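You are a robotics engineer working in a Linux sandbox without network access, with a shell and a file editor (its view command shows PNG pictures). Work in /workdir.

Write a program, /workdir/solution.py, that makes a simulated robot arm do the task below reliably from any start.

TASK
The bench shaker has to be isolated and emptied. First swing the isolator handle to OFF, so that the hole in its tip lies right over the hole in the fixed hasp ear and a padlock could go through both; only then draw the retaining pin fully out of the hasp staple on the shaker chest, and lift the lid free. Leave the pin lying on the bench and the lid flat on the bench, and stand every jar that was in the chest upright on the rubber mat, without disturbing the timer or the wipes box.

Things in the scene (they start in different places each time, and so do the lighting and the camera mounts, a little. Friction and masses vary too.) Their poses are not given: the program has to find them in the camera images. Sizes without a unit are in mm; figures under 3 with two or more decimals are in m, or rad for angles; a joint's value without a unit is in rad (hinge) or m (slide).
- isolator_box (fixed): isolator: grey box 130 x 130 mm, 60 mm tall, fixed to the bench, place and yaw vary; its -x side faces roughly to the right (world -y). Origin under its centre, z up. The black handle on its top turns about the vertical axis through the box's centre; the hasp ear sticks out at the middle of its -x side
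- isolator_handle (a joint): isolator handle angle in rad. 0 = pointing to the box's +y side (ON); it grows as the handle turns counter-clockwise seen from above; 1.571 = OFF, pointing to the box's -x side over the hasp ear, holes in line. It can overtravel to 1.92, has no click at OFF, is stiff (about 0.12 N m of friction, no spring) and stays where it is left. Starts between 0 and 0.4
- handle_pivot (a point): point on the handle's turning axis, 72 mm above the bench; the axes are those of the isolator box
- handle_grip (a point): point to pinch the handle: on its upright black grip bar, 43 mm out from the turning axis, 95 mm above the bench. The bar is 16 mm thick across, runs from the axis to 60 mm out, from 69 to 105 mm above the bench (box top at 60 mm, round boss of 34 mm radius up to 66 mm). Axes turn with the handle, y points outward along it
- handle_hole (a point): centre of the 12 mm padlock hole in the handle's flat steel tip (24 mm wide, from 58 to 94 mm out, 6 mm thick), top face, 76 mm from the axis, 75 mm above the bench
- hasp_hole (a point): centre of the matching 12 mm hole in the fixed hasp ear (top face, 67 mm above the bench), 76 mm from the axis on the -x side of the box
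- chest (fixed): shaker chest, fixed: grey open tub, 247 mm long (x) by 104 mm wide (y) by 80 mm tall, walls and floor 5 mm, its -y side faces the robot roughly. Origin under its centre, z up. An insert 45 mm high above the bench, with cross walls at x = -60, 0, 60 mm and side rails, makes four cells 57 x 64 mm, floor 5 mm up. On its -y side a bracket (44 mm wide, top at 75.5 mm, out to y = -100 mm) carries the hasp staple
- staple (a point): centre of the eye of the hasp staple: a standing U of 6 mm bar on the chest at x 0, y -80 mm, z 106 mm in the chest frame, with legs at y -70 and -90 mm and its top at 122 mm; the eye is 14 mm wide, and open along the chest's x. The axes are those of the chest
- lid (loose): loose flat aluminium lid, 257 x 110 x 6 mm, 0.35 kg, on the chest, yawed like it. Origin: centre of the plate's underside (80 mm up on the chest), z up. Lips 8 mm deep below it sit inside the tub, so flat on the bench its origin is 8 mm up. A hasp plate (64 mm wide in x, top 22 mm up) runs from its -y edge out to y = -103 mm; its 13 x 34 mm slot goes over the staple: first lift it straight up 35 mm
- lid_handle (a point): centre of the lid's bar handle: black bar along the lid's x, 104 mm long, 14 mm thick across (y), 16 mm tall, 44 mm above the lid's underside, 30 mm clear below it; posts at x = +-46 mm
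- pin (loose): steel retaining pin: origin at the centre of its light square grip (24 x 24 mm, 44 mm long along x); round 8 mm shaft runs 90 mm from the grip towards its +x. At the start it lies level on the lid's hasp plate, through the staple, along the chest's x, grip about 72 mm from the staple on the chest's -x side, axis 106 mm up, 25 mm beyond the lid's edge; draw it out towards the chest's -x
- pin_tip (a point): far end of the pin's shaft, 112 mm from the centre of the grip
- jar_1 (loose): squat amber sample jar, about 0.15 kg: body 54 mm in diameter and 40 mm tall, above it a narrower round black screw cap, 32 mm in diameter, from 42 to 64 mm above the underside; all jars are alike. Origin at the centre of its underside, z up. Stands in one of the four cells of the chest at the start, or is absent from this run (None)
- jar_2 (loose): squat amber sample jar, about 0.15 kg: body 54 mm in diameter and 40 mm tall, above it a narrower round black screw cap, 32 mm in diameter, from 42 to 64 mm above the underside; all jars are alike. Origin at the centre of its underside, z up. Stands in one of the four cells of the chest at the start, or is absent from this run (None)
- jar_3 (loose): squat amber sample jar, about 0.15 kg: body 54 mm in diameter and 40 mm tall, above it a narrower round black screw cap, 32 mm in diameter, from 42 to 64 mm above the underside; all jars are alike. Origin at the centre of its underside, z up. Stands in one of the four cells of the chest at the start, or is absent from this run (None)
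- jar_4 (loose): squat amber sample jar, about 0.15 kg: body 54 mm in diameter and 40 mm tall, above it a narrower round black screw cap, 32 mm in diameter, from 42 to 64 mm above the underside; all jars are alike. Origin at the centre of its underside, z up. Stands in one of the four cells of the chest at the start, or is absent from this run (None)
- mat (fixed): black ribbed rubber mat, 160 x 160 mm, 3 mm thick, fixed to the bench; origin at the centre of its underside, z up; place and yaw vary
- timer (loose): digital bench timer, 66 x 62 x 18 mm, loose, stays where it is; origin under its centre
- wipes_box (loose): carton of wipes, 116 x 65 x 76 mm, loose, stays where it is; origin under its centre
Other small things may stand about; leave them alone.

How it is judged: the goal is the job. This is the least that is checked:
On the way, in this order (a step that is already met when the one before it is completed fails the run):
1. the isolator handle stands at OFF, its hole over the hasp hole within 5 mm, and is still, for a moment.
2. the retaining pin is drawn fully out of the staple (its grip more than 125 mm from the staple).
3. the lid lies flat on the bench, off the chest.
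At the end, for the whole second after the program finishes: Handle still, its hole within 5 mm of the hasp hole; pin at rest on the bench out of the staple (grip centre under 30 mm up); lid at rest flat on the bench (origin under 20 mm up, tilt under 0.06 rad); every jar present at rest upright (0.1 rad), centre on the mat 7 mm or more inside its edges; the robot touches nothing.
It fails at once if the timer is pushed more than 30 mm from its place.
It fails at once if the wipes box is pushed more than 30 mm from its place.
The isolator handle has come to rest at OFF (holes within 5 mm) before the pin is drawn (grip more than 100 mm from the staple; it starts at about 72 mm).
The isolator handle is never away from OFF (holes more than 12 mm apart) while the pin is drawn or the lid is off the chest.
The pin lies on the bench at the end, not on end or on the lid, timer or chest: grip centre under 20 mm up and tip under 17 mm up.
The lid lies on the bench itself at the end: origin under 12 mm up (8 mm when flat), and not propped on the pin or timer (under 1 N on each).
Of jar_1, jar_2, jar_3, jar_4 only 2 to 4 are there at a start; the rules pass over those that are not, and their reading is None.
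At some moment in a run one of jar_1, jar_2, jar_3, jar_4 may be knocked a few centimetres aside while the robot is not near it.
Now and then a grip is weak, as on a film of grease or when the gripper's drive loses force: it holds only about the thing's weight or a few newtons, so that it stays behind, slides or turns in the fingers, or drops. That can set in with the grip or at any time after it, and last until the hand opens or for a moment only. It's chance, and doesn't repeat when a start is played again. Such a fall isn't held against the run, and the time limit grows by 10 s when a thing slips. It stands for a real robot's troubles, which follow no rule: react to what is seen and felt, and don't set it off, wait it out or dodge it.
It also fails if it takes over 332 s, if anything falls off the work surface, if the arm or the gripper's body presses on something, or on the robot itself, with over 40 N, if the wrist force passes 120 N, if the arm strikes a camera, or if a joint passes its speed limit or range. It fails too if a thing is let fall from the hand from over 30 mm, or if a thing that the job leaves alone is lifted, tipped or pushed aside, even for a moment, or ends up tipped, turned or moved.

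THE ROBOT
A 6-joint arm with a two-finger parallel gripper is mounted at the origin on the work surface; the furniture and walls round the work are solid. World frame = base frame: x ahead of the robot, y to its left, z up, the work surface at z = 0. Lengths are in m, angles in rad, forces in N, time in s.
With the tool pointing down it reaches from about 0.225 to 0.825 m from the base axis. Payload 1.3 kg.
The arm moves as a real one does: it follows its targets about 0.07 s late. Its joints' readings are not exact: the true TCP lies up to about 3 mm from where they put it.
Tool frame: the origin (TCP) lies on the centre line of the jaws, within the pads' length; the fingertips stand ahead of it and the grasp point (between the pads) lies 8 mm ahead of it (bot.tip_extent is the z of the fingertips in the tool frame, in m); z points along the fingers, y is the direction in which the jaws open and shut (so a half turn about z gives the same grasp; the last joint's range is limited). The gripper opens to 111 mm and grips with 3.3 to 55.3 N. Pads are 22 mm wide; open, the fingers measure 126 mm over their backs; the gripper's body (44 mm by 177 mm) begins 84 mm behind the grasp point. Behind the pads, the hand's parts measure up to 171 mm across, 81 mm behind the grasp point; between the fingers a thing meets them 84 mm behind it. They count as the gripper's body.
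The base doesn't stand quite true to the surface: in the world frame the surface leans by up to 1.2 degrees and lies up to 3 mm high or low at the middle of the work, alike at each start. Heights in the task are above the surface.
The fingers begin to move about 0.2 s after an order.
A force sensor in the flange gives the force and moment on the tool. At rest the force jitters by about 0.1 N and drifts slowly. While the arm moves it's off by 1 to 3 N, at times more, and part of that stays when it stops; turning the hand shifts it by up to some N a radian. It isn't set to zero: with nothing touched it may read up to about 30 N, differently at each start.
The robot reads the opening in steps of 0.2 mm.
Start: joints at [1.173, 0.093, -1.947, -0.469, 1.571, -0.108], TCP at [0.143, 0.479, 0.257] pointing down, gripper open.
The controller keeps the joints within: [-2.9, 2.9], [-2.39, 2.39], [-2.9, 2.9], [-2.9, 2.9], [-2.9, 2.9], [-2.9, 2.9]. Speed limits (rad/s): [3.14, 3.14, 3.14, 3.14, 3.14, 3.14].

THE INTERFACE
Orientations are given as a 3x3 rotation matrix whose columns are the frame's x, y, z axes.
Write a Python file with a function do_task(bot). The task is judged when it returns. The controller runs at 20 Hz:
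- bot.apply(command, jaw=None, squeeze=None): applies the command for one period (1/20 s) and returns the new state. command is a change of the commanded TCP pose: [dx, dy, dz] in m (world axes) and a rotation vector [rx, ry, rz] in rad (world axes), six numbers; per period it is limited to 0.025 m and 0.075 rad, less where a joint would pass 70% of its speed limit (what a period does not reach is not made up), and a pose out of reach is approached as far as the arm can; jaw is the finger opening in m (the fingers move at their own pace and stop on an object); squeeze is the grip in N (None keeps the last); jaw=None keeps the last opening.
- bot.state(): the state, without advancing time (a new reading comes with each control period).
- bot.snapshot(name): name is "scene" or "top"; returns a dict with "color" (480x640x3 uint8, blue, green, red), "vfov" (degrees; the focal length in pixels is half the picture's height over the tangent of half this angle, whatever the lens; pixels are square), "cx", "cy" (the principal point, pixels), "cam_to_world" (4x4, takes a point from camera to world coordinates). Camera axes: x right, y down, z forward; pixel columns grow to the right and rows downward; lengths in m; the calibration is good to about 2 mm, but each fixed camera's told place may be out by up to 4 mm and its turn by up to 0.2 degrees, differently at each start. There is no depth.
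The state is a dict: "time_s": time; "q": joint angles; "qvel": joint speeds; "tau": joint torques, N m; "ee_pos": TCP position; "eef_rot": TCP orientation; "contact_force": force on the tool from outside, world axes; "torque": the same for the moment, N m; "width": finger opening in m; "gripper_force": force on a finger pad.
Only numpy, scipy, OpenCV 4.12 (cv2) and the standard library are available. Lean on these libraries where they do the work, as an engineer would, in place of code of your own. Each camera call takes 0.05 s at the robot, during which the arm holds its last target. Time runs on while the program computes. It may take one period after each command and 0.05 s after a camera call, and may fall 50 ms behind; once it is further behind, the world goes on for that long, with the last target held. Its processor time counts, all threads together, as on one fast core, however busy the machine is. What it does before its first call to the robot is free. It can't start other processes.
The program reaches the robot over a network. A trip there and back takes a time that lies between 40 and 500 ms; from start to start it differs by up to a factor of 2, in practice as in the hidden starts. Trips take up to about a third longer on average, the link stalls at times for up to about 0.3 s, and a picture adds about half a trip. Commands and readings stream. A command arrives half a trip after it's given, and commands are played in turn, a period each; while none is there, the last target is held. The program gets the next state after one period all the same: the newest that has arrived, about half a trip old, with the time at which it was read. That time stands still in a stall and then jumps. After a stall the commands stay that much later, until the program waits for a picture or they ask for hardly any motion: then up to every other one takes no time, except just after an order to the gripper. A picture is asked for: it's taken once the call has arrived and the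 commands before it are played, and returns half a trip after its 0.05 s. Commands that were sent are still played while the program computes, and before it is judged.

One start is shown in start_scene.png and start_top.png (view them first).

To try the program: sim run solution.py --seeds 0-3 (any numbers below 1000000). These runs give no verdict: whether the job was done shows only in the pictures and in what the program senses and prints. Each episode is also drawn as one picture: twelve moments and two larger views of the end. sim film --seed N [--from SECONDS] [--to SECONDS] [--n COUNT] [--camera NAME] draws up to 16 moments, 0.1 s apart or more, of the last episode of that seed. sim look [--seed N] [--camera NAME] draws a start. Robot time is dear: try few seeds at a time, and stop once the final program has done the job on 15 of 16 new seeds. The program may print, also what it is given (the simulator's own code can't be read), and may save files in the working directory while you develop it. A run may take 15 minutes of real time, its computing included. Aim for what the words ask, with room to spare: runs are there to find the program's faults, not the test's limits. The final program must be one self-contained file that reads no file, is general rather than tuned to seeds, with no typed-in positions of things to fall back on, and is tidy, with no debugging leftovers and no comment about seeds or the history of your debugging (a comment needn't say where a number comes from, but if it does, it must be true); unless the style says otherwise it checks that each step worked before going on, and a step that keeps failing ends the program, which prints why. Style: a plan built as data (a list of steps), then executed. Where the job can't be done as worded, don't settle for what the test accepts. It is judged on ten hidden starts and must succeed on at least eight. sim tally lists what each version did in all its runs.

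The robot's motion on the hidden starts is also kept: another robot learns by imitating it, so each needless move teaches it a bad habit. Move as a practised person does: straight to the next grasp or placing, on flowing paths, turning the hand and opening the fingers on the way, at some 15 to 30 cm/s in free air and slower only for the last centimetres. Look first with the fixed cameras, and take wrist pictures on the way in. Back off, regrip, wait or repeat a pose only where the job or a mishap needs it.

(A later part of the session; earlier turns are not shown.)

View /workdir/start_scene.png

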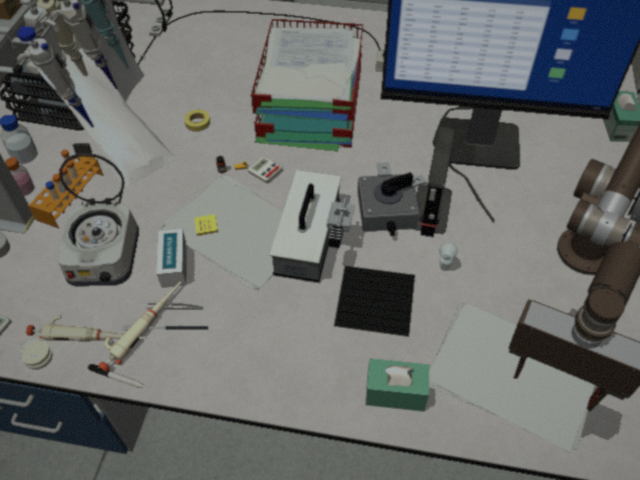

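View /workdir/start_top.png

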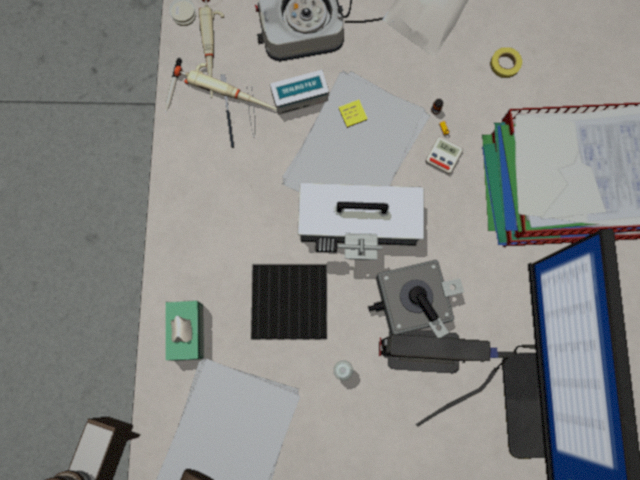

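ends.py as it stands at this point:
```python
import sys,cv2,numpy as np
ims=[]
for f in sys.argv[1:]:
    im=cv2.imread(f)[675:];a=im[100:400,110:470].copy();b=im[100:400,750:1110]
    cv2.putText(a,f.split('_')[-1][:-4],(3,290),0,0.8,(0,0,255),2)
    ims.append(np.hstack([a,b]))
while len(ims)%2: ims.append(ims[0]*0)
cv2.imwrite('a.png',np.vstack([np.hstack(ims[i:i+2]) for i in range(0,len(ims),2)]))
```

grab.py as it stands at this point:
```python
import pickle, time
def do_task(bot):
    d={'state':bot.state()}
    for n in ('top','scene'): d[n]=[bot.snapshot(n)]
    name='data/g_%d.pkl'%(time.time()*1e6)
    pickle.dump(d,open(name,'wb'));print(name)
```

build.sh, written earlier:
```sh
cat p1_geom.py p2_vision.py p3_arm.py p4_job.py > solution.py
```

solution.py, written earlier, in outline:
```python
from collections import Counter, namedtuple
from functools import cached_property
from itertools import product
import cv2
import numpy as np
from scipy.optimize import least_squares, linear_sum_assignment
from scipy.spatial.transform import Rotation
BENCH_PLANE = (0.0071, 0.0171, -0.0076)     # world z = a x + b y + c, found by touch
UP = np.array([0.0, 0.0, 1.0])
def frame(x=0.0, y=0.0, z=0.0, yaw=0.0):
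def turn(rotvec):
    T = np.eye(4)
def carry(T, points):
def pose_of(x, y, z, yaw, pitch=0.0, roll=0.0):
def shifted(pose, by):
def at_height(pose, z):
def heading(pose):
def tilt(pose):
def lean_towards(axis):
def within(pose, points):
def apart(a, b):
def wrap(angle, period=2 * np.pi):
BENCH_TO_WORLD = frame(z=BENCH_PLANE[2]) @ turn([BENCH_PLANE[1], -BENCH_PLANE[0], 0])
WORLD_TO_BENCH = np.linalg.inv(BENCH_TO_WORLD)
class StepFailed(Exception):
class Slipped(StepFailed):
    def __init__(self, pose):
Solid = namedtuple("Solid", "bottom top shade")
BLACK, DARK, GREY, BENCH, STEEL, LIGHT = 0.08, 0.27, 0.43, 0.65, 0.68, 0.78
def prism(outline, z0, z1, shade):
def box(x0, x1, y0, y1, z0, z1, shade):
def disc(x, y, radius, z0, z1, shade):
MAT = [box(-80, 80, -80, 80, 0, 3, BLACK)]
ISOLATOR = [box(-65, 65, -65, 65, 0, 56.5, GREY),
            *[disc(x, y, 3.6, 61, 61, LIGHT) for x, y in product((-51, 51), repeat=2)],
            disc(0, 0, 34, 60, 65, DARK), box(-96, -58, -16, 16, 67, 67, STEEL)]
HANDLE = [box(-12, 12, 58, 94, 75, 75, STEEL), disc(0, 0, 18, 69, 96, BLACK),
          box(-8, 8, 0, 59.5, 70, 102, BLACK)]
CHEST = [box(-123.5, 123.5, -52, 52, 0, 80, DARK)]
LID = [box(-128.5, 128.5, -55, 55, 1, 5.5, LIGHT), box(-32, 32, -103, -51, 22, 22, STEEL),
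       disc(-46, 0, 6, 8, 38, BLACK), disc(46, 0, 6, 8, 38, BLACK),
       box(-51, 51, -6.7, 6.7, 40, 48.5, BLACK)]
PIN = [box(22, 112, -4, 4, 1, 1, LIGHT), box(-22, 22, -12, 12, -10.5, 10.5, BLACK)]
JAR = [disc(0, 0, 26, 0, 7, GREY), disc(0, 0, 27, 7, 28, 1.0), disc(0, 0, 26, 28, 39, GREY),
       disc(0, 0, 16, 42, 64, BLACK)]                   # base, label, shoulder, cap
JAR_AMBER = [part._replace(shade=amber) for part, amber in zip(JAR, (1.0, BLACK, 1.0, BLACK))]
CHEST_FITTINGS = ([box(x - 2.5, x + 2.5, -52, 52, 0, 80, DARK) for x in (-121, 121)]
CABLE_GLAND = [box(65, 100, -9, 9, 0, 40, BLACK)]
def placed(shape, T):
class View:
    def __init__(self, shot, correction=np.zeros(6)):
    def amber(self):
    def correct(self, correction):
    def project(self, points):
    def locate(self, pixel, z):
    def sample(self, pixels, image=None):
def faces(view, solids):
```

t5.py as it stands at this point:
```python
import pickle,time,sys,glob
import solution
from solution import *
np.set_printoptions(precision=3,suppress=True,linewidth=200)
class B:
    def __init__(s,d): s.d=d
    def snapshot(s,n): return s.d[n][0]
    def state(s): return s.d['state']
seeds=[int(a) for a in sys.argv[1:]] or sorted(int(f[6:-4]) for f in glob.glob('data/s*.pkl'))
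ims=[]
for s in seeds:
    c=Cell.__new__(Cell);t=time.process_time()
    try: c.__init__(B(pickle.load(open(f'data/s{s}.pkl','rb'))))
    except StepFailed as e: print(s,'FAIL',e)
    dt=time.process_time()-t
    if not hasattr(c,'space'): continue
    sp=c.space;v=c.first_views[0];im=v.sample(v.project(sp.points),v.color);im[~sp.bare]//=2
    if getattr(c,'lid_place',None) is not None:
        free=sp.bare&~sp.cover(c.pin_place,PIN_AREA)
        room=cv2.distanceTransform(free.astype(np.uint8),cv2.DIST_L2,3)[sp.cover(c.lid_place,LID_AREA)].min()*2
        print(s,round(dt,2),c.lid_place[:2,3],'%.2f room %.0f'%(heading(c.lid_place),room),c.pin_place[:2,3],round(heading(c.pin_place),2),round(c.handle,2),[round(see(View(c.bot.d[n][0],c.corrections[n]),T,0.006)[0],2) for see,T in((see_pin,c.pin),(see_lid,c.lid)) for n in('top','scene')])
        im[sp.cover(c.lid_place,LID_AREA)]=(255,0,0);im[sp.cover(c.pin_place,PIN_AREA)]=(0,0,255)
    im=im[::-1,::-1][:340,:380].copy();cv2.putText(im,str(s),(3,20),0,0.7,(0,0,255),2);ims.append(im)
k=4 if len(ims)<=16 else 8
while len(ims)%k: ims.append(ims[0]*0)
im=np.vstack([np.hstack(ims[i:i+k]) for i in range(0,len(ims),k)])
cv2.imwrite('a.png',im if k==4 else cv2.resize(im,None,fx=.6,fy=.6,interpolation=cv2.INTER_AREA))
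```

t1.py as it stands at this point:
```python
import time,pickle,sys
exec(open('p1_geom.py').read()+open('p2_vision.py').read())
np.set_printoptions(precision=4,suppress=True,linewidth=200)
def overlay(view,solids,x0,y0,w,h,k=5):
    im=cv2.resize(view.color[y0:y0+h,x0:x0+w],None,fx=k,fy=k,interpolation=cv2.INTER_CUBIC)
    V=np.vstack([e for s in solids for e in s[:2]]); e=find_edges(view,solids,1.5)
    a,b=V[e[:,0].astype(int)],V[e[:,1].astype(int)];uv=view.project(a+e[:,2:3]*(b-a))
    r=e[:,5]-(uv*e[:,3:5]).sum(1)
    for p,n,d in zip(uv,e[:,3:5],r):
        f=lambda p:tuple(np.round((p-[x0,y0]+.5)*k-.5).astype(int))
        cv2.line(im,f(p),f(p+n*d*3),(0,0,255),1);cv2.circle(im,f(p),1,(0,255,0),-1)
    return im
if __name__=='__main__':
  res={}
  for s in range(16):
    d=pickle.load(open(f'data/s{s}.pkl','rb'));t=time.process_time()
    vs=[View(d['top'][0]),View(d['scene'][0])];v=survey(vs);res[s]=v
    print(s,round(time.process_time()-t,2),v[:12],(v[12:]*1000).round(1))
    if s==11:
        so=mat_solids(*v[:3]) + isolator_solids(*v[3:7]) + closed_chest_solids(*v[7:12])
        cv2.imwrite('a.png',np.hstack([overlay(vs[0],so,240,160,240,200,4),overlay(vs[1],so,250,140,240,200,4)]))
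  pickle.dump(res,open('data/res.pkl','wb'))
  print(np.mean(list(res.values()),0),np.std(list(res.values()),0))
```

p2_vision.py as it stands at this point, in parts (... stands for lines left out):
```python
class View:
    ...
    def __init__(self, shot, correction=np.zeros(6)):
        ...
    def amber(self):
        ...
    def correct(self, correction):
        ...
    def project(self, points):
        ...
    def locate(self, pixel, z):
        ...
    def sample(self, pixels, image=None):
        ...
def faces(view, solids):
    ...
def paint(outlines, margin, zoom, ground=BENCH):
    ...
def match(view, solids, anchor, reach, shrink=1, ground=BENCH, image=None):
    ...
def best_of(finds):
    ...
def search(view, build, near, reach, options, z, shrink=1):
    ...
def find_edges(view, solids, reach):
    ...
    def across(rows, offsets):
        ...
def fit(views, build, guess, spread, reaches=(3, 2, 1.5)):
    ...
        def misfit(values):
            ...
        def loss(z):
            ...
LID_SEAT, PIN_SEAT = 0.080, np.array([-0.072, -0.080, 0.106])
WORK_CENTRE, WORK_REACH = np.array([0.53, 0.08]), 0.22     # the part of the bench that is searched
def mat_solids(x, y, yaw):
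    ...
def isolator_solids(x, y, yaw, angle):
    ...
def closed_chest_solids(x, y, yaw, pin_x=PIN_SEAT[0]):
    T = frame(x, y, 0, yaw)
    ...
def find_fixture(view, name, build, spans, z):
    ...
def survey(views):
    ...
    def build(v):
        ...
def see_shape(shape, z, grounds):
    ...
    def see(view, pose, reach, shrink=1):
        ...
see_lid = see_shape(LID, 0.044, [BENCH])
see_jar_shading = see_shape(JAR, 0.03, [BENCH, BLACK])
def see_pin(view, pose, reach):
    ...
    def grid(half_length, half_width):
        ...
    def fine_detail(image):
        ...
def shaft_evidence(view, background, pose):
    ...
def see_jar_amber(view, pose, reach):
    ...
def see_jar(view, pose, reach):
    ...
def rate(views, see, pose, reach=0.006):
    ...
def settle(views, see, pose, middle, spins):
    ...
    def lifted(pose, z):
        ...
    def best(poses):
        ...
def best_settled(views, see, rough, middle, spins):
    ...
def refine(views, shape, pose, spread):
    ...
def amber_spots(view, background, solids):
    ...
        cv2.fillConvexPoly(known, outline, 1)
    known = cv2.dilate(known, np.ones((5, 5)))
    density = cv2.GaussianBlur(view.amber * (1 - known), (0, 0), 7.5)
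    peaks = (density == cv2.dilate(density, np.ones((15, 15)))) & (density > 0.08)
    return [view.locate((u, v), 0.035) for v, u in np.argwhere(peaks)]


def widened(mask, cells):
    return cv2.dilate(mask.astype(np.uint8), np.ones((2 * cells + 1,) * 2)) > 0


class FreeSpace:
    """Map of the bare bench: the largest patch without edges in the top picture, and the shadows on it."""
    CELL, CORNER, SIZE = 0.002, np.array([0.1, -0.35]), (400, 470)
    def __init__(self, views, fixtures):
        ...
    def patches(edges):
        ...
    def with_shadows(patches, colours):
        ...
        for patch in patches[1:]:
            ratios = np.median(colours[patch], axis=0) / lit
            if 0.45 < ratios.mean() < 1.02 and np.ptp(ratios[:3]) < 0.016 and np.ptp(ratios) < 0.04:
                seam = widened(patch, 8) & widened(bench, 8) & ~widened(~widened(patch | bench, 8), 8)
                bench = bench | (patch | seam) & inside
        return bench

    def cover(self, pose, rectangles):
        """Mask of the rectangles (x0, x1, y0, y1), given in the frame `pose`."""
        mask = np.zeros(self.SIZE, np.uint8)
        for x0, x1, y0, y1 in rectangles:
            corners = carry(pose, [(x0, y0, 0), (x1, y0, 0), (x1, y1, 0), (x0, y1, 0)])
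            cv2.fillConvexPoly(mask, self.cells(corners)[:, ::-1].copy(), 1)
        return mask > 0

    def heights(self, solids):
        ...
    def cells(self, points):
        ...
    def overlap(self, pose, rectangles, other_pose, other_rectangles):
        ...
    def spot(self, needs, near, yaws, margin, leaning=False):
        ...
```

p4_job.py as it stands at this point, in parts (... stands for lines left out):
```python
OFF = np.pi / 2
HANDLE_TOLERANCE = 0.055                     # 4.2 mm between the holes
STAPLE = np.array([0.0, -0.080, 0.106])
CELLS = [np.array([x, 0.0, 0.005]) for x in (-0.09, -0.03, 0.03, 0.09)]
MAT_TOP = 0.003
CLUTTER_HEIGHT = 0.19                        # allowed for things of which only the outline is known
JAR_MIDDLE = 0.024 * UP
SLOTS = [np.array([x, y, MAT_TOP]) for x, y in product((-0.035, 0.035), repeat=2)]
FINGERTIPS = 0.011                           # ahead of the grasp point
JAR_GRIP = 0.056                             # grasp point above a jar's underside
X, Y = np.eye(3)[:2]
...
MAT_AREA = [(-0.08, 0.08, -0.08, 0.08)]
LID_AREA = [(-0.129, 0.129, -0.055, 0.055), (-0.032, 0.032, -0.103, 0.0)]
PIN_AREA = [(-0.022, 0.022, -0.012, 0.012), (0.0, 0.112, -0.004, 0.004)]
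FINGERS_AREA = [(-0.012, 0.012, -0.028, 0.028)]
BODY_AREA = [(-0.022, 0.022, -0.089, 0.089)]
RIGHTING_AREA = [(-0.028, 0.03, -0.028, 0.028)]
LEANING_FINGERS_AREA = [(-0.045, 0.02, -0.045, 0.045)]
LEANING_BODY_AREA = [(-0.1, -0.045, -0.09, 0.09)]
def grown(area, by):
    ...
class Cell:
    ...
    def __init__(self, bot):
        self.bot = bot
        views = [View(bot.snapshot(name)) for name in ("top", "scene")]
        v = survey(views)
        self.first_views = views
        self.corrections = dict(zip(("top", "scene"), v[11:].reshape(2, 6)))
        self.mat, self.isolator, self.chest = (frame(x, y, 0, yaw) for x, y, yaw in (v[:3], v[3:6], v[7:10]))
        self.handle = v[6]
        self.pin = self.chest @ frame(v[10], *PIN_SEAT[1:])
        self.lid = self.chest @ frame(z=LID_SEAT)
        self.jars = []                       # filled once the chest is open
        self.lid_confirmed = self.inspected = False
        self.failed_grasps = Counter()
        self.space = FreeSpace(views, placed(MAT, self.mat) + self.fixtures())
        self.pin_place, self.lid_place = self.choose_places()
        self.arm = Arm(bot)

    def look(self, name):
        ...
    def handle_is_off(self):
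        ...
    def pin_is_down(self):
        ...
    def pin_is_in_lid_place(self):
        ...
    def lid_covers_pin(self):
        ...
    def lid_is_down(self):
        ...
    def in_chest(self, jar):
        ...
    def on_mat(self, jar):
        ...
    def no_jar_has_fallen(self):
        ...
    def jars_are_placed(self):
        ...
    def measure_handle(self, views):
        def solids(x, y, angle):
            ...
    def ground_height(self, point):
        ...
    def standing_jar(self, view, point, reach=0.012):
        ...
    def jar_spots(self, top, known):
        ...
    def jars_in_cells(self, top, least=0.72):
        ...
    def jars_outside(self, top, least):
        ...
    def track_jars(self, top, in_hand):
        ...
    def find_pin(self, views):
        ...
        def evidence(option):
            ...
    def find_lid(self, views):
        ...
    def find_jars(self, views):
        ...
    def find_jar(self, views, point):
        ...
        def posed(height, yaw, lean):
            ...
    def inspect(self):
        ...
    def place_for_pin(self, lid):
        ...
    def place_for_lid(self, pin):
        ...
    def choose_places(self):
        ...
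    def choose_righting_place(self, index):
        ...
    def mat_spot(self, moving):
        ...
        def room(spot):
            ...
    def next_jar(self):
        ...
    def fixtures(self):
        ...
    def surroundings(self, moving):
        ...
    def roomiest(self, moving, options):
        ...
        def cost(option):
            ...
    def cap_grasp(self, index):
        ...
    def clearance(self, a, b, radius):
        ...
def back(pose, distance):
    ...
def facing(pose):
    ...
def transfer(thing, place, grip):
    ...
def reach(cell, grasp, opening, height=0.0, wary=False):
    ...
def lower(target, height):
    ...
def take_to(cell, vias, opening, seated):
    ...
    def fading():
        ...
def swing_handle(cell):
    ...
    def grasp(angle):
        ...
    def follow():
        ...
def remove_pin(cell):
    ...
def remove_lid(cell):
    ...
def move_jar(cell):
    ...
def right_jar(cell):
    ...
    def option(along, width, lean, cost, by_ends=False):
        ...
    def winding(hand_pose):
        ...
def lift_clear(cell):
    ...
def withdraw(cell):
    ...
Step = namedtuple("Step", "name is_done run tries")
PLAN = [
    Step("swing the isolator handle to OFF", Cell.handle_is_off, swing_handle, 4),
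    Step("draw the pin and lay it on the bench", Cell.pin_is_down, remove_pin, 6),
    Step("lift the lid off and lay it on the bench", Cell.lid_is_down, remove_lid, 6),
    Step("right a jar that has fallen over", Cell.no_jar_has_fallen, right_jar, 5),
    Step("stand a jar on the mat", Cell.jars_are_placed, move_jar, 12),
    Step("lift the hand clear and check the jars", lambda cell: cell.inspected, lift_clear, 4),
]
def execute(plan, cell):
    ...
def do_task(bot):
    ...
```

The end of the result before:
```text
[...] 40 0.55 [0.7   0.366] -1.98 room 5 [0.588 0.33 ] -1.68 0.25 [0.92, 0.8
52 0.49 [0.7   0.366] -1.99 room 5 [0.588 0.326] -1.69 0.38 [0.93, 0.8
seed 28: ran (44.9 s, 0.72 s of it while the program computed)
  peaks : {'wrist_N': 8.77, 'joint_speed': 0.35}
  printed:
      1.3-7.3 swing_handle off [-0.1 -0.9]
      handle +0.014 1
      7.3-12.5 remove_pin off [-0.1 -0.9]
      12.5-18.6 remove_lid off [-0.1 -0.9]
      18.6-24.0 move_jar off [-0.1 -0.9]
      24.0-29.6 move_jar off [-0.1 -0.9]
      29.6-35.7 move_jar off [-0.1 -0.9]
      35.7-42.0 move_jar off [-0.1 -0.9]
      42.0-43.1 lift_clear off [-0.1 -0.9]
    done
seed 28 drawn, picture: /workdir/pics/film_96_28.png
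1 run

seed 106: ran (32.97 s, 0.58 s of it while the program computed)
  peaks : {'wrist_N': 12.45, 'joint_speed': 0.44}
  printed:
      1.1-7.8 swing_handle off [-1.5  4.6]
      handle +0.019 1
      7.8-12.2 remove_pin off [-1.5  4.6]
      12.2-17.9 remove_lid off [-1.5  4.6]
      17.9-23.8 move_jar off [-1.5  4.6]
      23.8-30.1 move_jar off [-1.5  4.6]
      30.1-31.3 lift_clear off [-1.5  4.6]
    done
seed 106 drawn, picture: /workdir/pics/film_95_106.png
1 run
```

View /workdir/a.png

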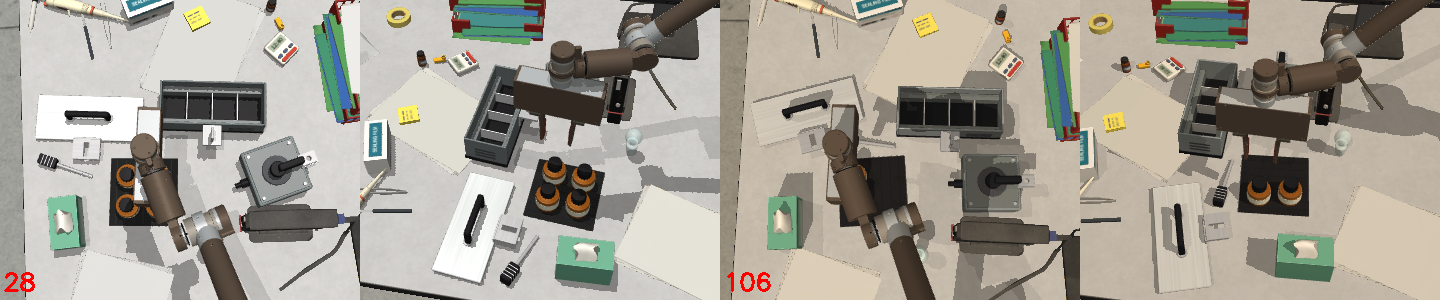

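```bash
cd /workdir && cat > t14.py <<'E'
import pickle,glob
from solution import *
class B:
    def __init__(s,d): s.d=d
    def snapshot(s,n): return s.d[n][0]
    def state(s): return s.d['state']
bad=[]
for f in sorted(glob.glob('data/s*.pkl')):
    c=Cell(B(pickle.load(open(f,'rb'))));c.lid=c.lid_place;c.handle=OFF;c.pin=c.pin_place;c.jars=[c.mat@frame(*x) for x in SLOTS]
    assert c.pin_is_down() and c.lid_is_down(),f
    try: c.choose_righting_place(2)
    except StepFailed as e: bad.append(f[6:-4])
print(bad)
E
OMP_NUM_THREADS=1 python3 t14.py; awk 'length>120{print FNR": "length}' solution.py
```

```text
[]
```

```bash
cd /workdir && md5sum solution.py; sim run solution.py --seeds 200-205 | sed 's/(forces smoothed.*limit)//' | tee o.txt; python3 ends.py $(grep -o '/workdir/pics/.*png' o.txt)
```

View /workdir/a.png

```text
df4ca005aac85b1766a198f9e5d012bb  solution.py
seed 200: ran (42.81 s, 0.55 s of it while the program computed)
  peaks : {'wrist_N': 9.07, 'joint_speed': 0.36}
  printed:
    done
seed 201: ran (42.72 s, 0.57 s of it while the program computed)
  peaks : {'wrist_N': 8.57, 'joint_speed': 0.37}
  printed:
    done
seed 202: ran (42.93 s, 0.56 s of it while the program computed)
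  peaks : {'wrist_N': 13.72, 'joint_speed': 0.37}
  printed:
    done
seed 203: ran (43.38 s, 0.57 s of it while the program computed)
  peaks : {'wrist_N': 13.18, 'joint_speed': 0.38}
  printed:
    done
seed 204: ran (51.32 s, 0.64 s of it while the program computed)
  peaks : {'wrist_N': 13.9, 'joint_speed': 0.37}
  printed:
    stand a jar on the mat: it slipped out of the fingers
    done
seed 205: ran (42.29 s, 0.65 s of it while the program computed)
  peaks : {'wrist_N': 11.19, 'joint_speed': 0.36}
  printed:
    the grip did not hold; gripping again
    done
seed 200 drawn, picture: /workdir/pics/film_102_200.png
seed 201 drawn, picture: /workdir/pics/film_102_201.png
seed 202 drawn, picture: /workdir/pics/film_102_202.png
seed 203 drawn, picture: /workdir/pics/film_102_203.png
seed 204 drawn, picture: /workdir/pics/film_102_204.png
seed 205 drawn, picture: /workdir/pics/film_102_205.png
6 run
```

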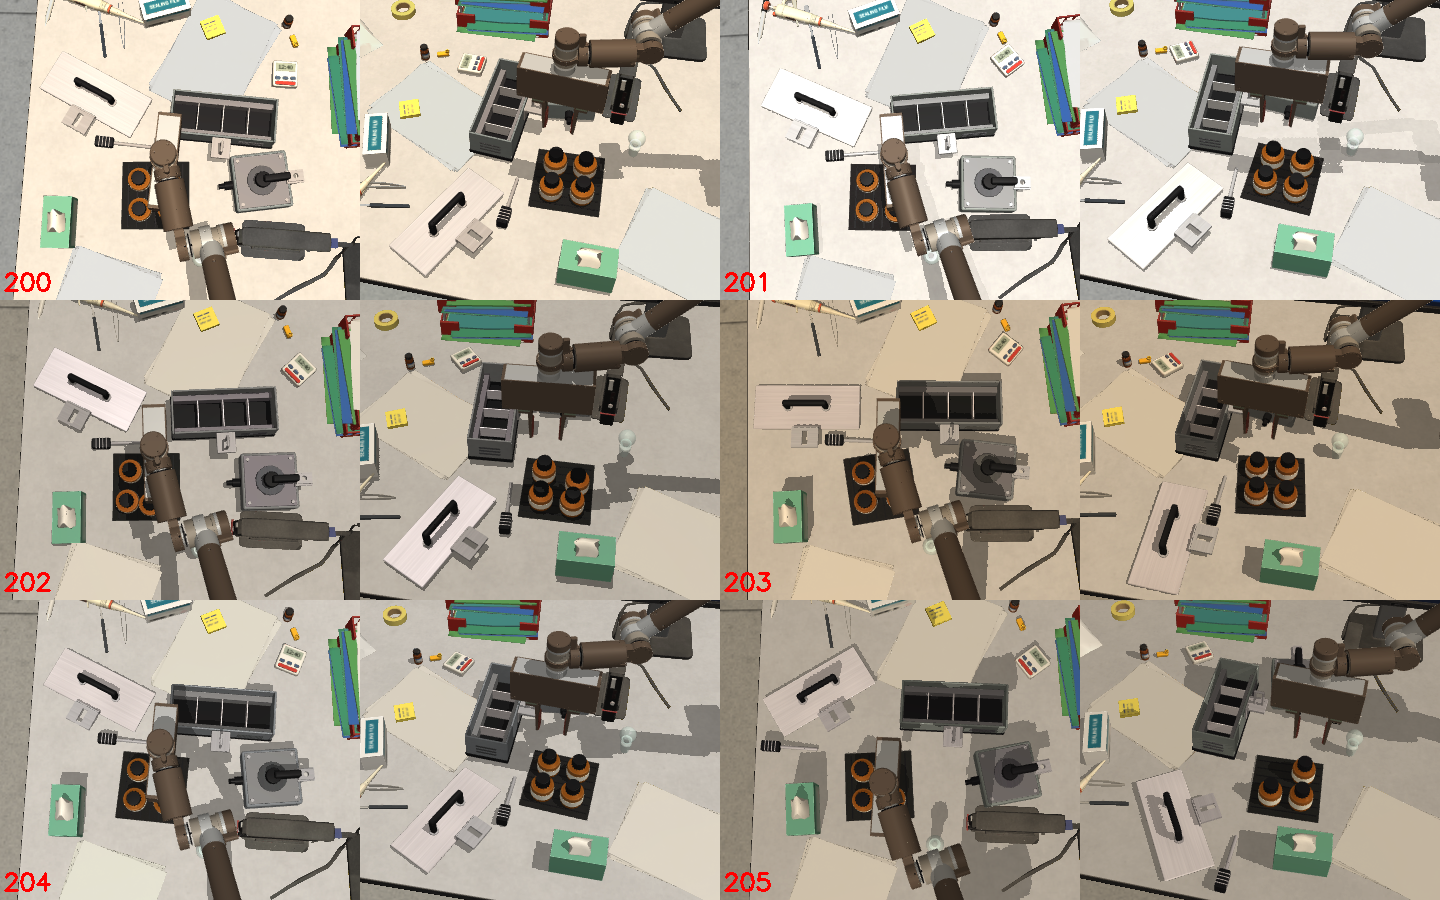

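```bash
cd /workdir && sim run solution.py --seeds 206-210 | sed 's/(forces smoothed.*limit)//' | tee o.txt; python3 ends.py $(grep -o '/workdir/pics/.*png' o.txt)
```

View /workdir/a.png

```text
seed 206: ran (48.97 s, 0.61 s of it while the program computed)
  peaks : {'wrist_N': 9.72, 'joint_speed': 0.37}
  printed:
    the grip did not hold; gripping again
    the grip did not hold; gripping again
    done
seed 207: ran (2.48 s, 0.62 s of it while the program computed)
  peaks : {'wrist_N': 1.82, 'joint_speed': 0.02}
  printed:
    stopped: there are no free places for the pin and the lid
seed 208: ran (47.01 s, 0.54 s of it while the program computed)
  peaks : {'wrist_N': 11.23, 'joint_speed': 0.36}
  printed:
    the grip did not hold; gripping again
    done
seed 209: ran (43.27 s, 0.56 s of it while the program computed)
  peaks : {'wrist_N': 9.46, 'joint_speed': 0.35}
  printed:
    done
seed 210: ran (40.83 s, 0.6 s of it while the program computed)
  peaks : {'wrist_N': 9.59, 'joint_speed': 0.37}
  printed:
    the grip did not hold; gripping again
    done
seed 206 drawn, picture: /workdir/pics/film_107_206.png
seed 208 drawn, picture: /workdir/pics/film_107_208.png
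seed 209 drawn, picture: /workdir/pics/film_107_209.png
seed 210 drawn, picture: /workdir/pics/film_107_210.png
5 run
```

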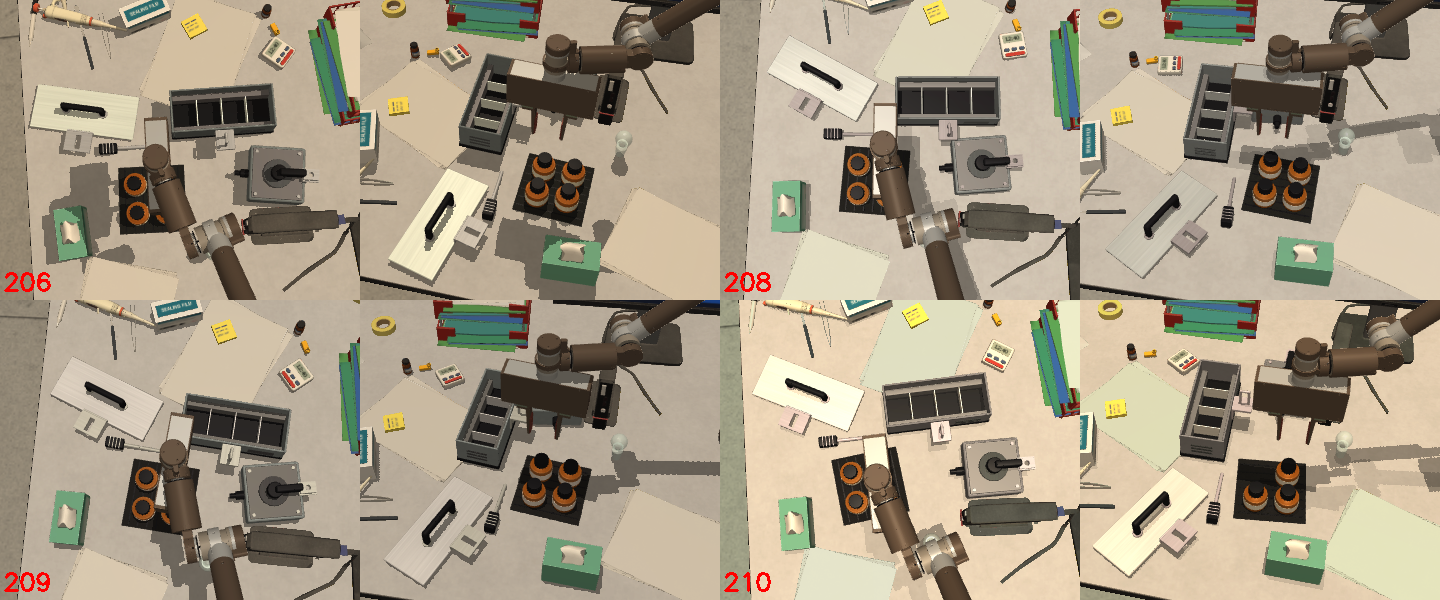

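```bash
cd /workdir && (sim run grab.py --seeds 205; sim run grab.py --seeds 207; sim run grab.py --seeds 300-359) > o.txt; python3 - <<'E'
import re,os
t=open('o.txt').read()
for blk in re.split(r'(?m)^(?=seed \d+:)',t):
    m=re.match(r'seed (\d+):',blk);f=re.search(r'data/g_\d+.pkl',blk)
    if m and f: os.rename(f.group(0),f'data/s{m.group(1)}.pkl')
E
export OMP_NUM_THREADS=1; python3 t5.py 205 207 $(seq 300 359) > o5.txt; awk '/FAIL/||/room [0-5] /{print substr($0,1,70)}' o5.txt; cp a.png b.png; python3 - <<'E'
import pickle
from solution import *
rows=[]
for s in (205,207,52):
    d=pickle.load(open(f'data/s{s}.pkl','rb'));vs=[View(d[n][0]) for n in('top','scene')]
    sp=FreeSpace(vs,placed(MAT,frame()));ims=[v.sample(v.project(sp.points),v.color) for v in vs];m=ims[0].copy();m[~sp.bare]//=3
    rows.append(np.hstack([i[::-1,::-1] for i in ims+[m]]))
cv2.imwrite('a.png',np.vstack(rows))
E
```

View /workdir/a.png

```text
205 0.65 [0.684 0.37 ] -1.03 room 2 [0.548 0.482] -1.63 0.12 [0.92, 0.
207 FAIL there are no free places for the pin and the lid
316 FAIL there are no free places for the pin and the lid
318 0.49 [0.696 0.362] -1.97 room 2 [0.588 0.334] -1.67 0.19 [0.92, 0.
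334 FAIL there are no free places for the pin and the lid
336 0.5 [0.68  0.374] -1.68 room 4 [0.592 0.314] -1.68 0.2 [0.9, 0.84,
342 0.53 [0.692 0.358] -1.96 room 5 [0.58  0.322] -1.66 0.17 [0.91, 0.
343 FAIL there are no free places for the pin and the lid
359 FAIL there are no free places for the pin and the lid
```

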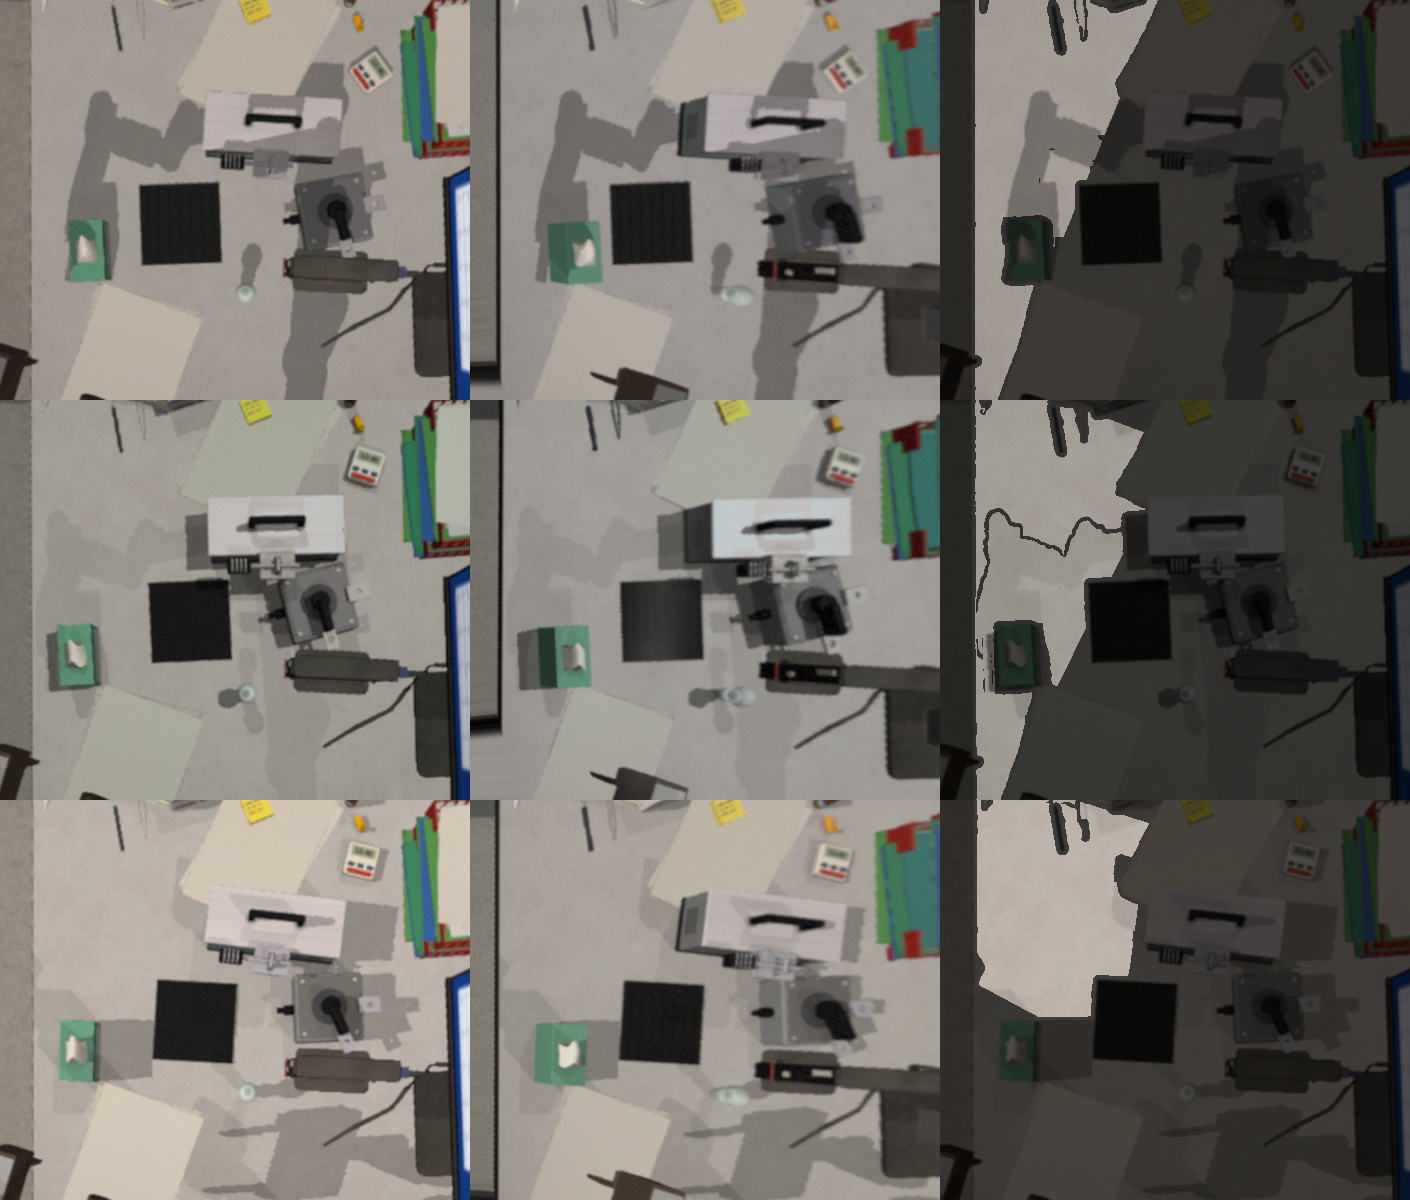

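```bash
cd /workdir && python3 - <<'E'
s=open('p2_vision.py').read()
a=s.index('def widened(');b=s.index('    def cover(self, pose, rectangles):')
s=s[:a]+'''def square(size):
    return np.ones((size, size), np.uint8)


def without_specks(mask):
    _, labels, stats, _ = cv2.connectedComponentsWithStats(mask.astype(np.uint8))
    return mask & (stats[labels, cv2.CC_STAT_AREA] >= 40)


def largest_patch(borders):
    _, labels, stats, _ = cv2.connectedComponentsWithStats((~borders).astype(np.uint8), connectivity=4)
    return labels == 1 + stats[1:, cv2.CC_STAT_AREA].argmax()


class FreeSpace:
    """Map of the bare bench, from both cameras' pictures laid onto its plane."""
    CELL, CORNER, SIZE = 0.002, np.array([0.1, -0.35]), (400, 470)

    def __init__(self, views, things):
        self.points = np.dstack([*(np.indices(self.SIZE) * self.CELL + self.CORNER[:, None, None]),
                                 np.zeros(self.SIZE)])
        images = [view.sample(view.project(self.points), view.color).astype(np.float32) / 255 for view in views]
        lab = cv2.GaussianBlur(cv2.cvtColor(images[0], cv2.COLOR_BGR2Lab), (0, 0), 1.5)
        slope = np.sqrt((cv2.Sobel(lab, -1, 1, 0) ** 2 + cv2.Sobel(lab, -1, 0, 1) ** 2).sum(2)) / 8
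        smooth = largest_patch(without_specks(slope > 0.5))
        taken = cv2.dilate(self.heights(things), square(9)) > 0
        self.bare = (smooth | largest_patch(self.unlike_bench(images, smooth) | taken)) & ~taken
        self.flat = self.bare | largest_patch(without_specks(slope > 2.0))      # takes in sheets of paper too

    @staticmethod
    def unlike_bench(images, sample):
        """Mask of what cannot be the bench seen in `sample`, whether lit or in a shadow."""
        colours = [cv2.GaussianBlur(image, (0, 0), 1) / np.median(image[sample], axis=0) for image in images]
        top, side = (colour.mean(2) for colour in colours)
        tinted = np.ptp(cv2.GaussianBlur(colours[0], (0, 0), 2), axis=2) > 0.025
        raised = (top > cv2.dilate(side, square(5)) + 0.06) | (top < cv2.erode(side, square(5)) - 0.06)
        thin = np.maximum(*(cv2.morphologyEx(top, kind, square(7))
                            for kind in (cv2.MORPH_TOPHAT, cv2.MORPH_BLACKHAT))) > 0.05
        unlike = without_specks(tinted | raised | thin | (top < 0.42))
        return cv2.dilate(unlike.astype(np.uint8), square(5)) > 0

'''+s[b:]
open('p2_vision.py','w').write(s)
s=open('p4_job.py').read()
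s=s.replace("FreeSpace(views, placed(MAT, self.mat) + self.fixtures())","FreeSpace(views, self.fixtures() + placed(MAT, self.mat) + placed(LID, self.lid))")
open('p4_job.py','w').write(s)
E
sh build.sh; export OMP_NUM_THREADS=1; python3 t5.py > o5.txt; wc -l o5.txt; awk '/FAIL/||/room [0-5] /||/0\.4[0-9 ]*\] -[0-9.]* -?0/{print substr($0,1,70)}' o5.txt; python3 t5.py 205 207 316 318 334 343 359 20 25 28 44 52 56 106 23 47 >/dev/null
```

View /workdir/a.png

```text
119 o5.txt
28 0.66 [0.664 0.358] -1.68 room 14 [0.56  0.446] -1.98 0.39 [0.97, 0.
47 0.53 [0.716 0.33 ] -1.66 room 4 [0.588 0.334] -1.66 0.37 [0.94, 0.9
205 0.51 [0.7   0.366] -1.33 room 4 [0.572 0.322] -1.63 0.12 [0.92, 0.
318 0.54 [0.716 0.33 ] -1.67 room 4 [0.588 0.334] -1.67 0.19 [0.92, 0.
334 0.53 [0.688 0.382] -1.82 room 5 [0.584 0.322] -1.62 0.1 [0.95, 0.8
359 FAIL there are no free places for the pin and the lid
```

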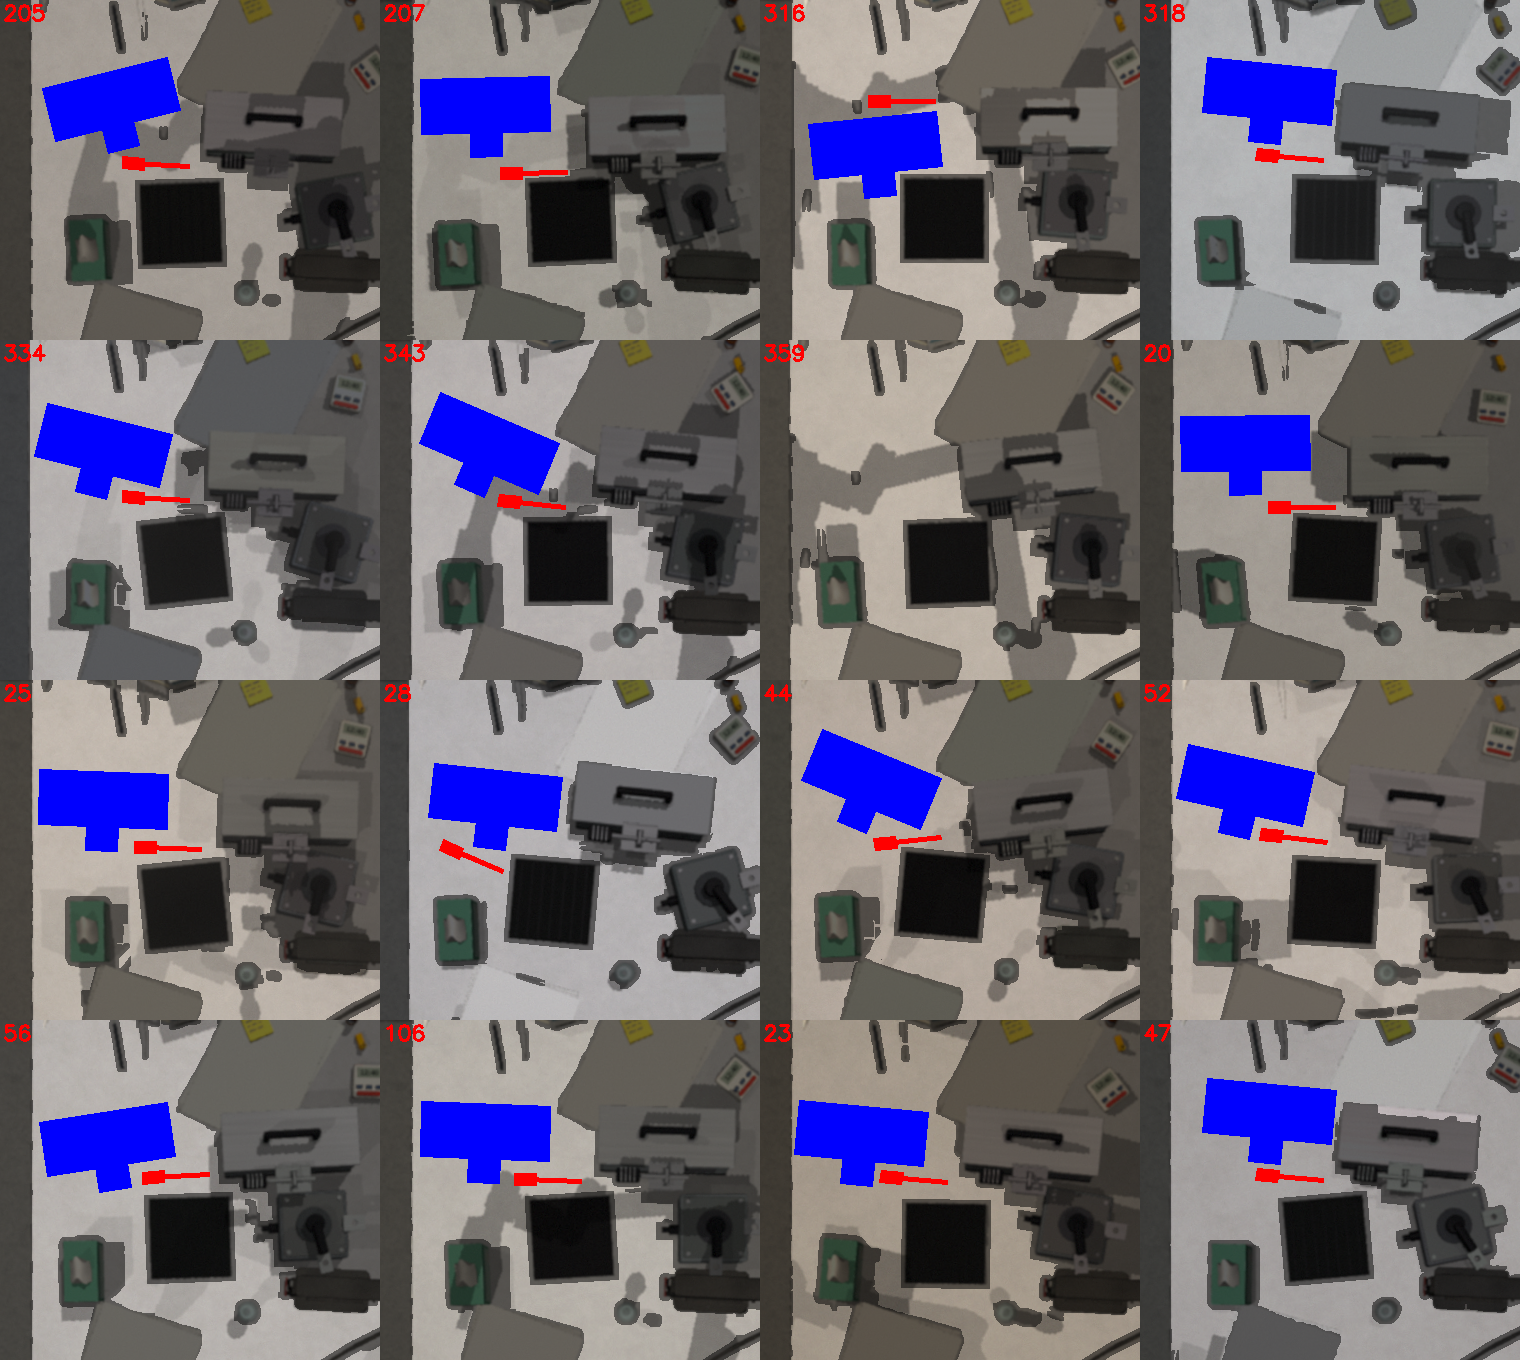

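```bash
cd /workdir && python3 - <<'E'
s=open('p2_vision.py').read()
def rep(a,b):
    global s
    assert s.count(a)==1,a
    s=s.replace(a,b)
rep('''def without_specks(mask):''','''def without_specks(mask, area=40):''')
rep("cv2.CC_STAT_AREA] >= 40)","cv2.CC_STAT_AREA] >= area)")
rep('''        unlike = without_specks(tinted | raised | thin | (top < 0.42))
''','''        unlike = without_specks(tinted | raised | (top < 0.42) | (top > 1.045)) | without_specks(thin, 90)
''')
open('p2_vision.py','w').write(s)
E
sh build.sh; export OMP_NUM_THREADS=1; python3 t5.py > o5.txt; wc -l o5.txt; awk '/FAIL/||/room [0-6] /{print substr($0,1,70)}' o5.txt;  python3 - <<'E'
import re,numpy as np
r=[[float(x) for x in re.findall(r'-?\d+\.?\d*',l)] for l in open('o5.txt') if 'FAIL' not in l]
a=np.array(r);np.set_printoptions(precision=3,suppress=True,linewidth=200);print(a.min(0),a.max(0),sep='\n');print(a[(a[:,7]>.36)|(a[:,6]>.61)][:,:9])
E
python3 t14.py; python3 t5.py 205 207 316 318 334 343 359 20 25 28 44 52 56 106 23 47 >/dev/null
```

View /workdir/a.png

```text
119 o5.txt
4 0.55 [0.676 0.382] -1.67 room 6 [0.588 0.322] -1.67 0.31 [0.93, 0.89
23 0.53 [0.672 0.386] -1.67 room 6 [0.584 0.326] -1.67 0.28 [0.92, 0.8
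44 0.53 [0.696 0.366] -1.46 room 6 [0.572 0.338] -1.46 0.36 [0.94, 0.8
52 0.5 [0.688 0.378] -1.79 room 6 [0.588 0.326] -1.69 0.38 [0.93, 0.88
318 0.57 [0.716 0.33 ] -1.67 room 4 [0.588 0.334] -1.67 0.19 [0.92, 0.
[ 0.     0.5    0.644  0.326 -2.15   4.     0.54   0.282 -1.98  -0.01   0.81   0.75   0.64   0.63 ]
[359.      0.64    0.716   0.386  -1.41   19.      0.6     0.47   -1.44    0.39    0.97    0.91    0.85    0.86 ]
[[ 28.      0.61    0.644   0.362  -1.68   13.      0.548   0.47   -1.98 ]
 [307.      0.52    0.688   0.386  -1.48   11.      0.552   0.37   -1.48 ]]
[]
```

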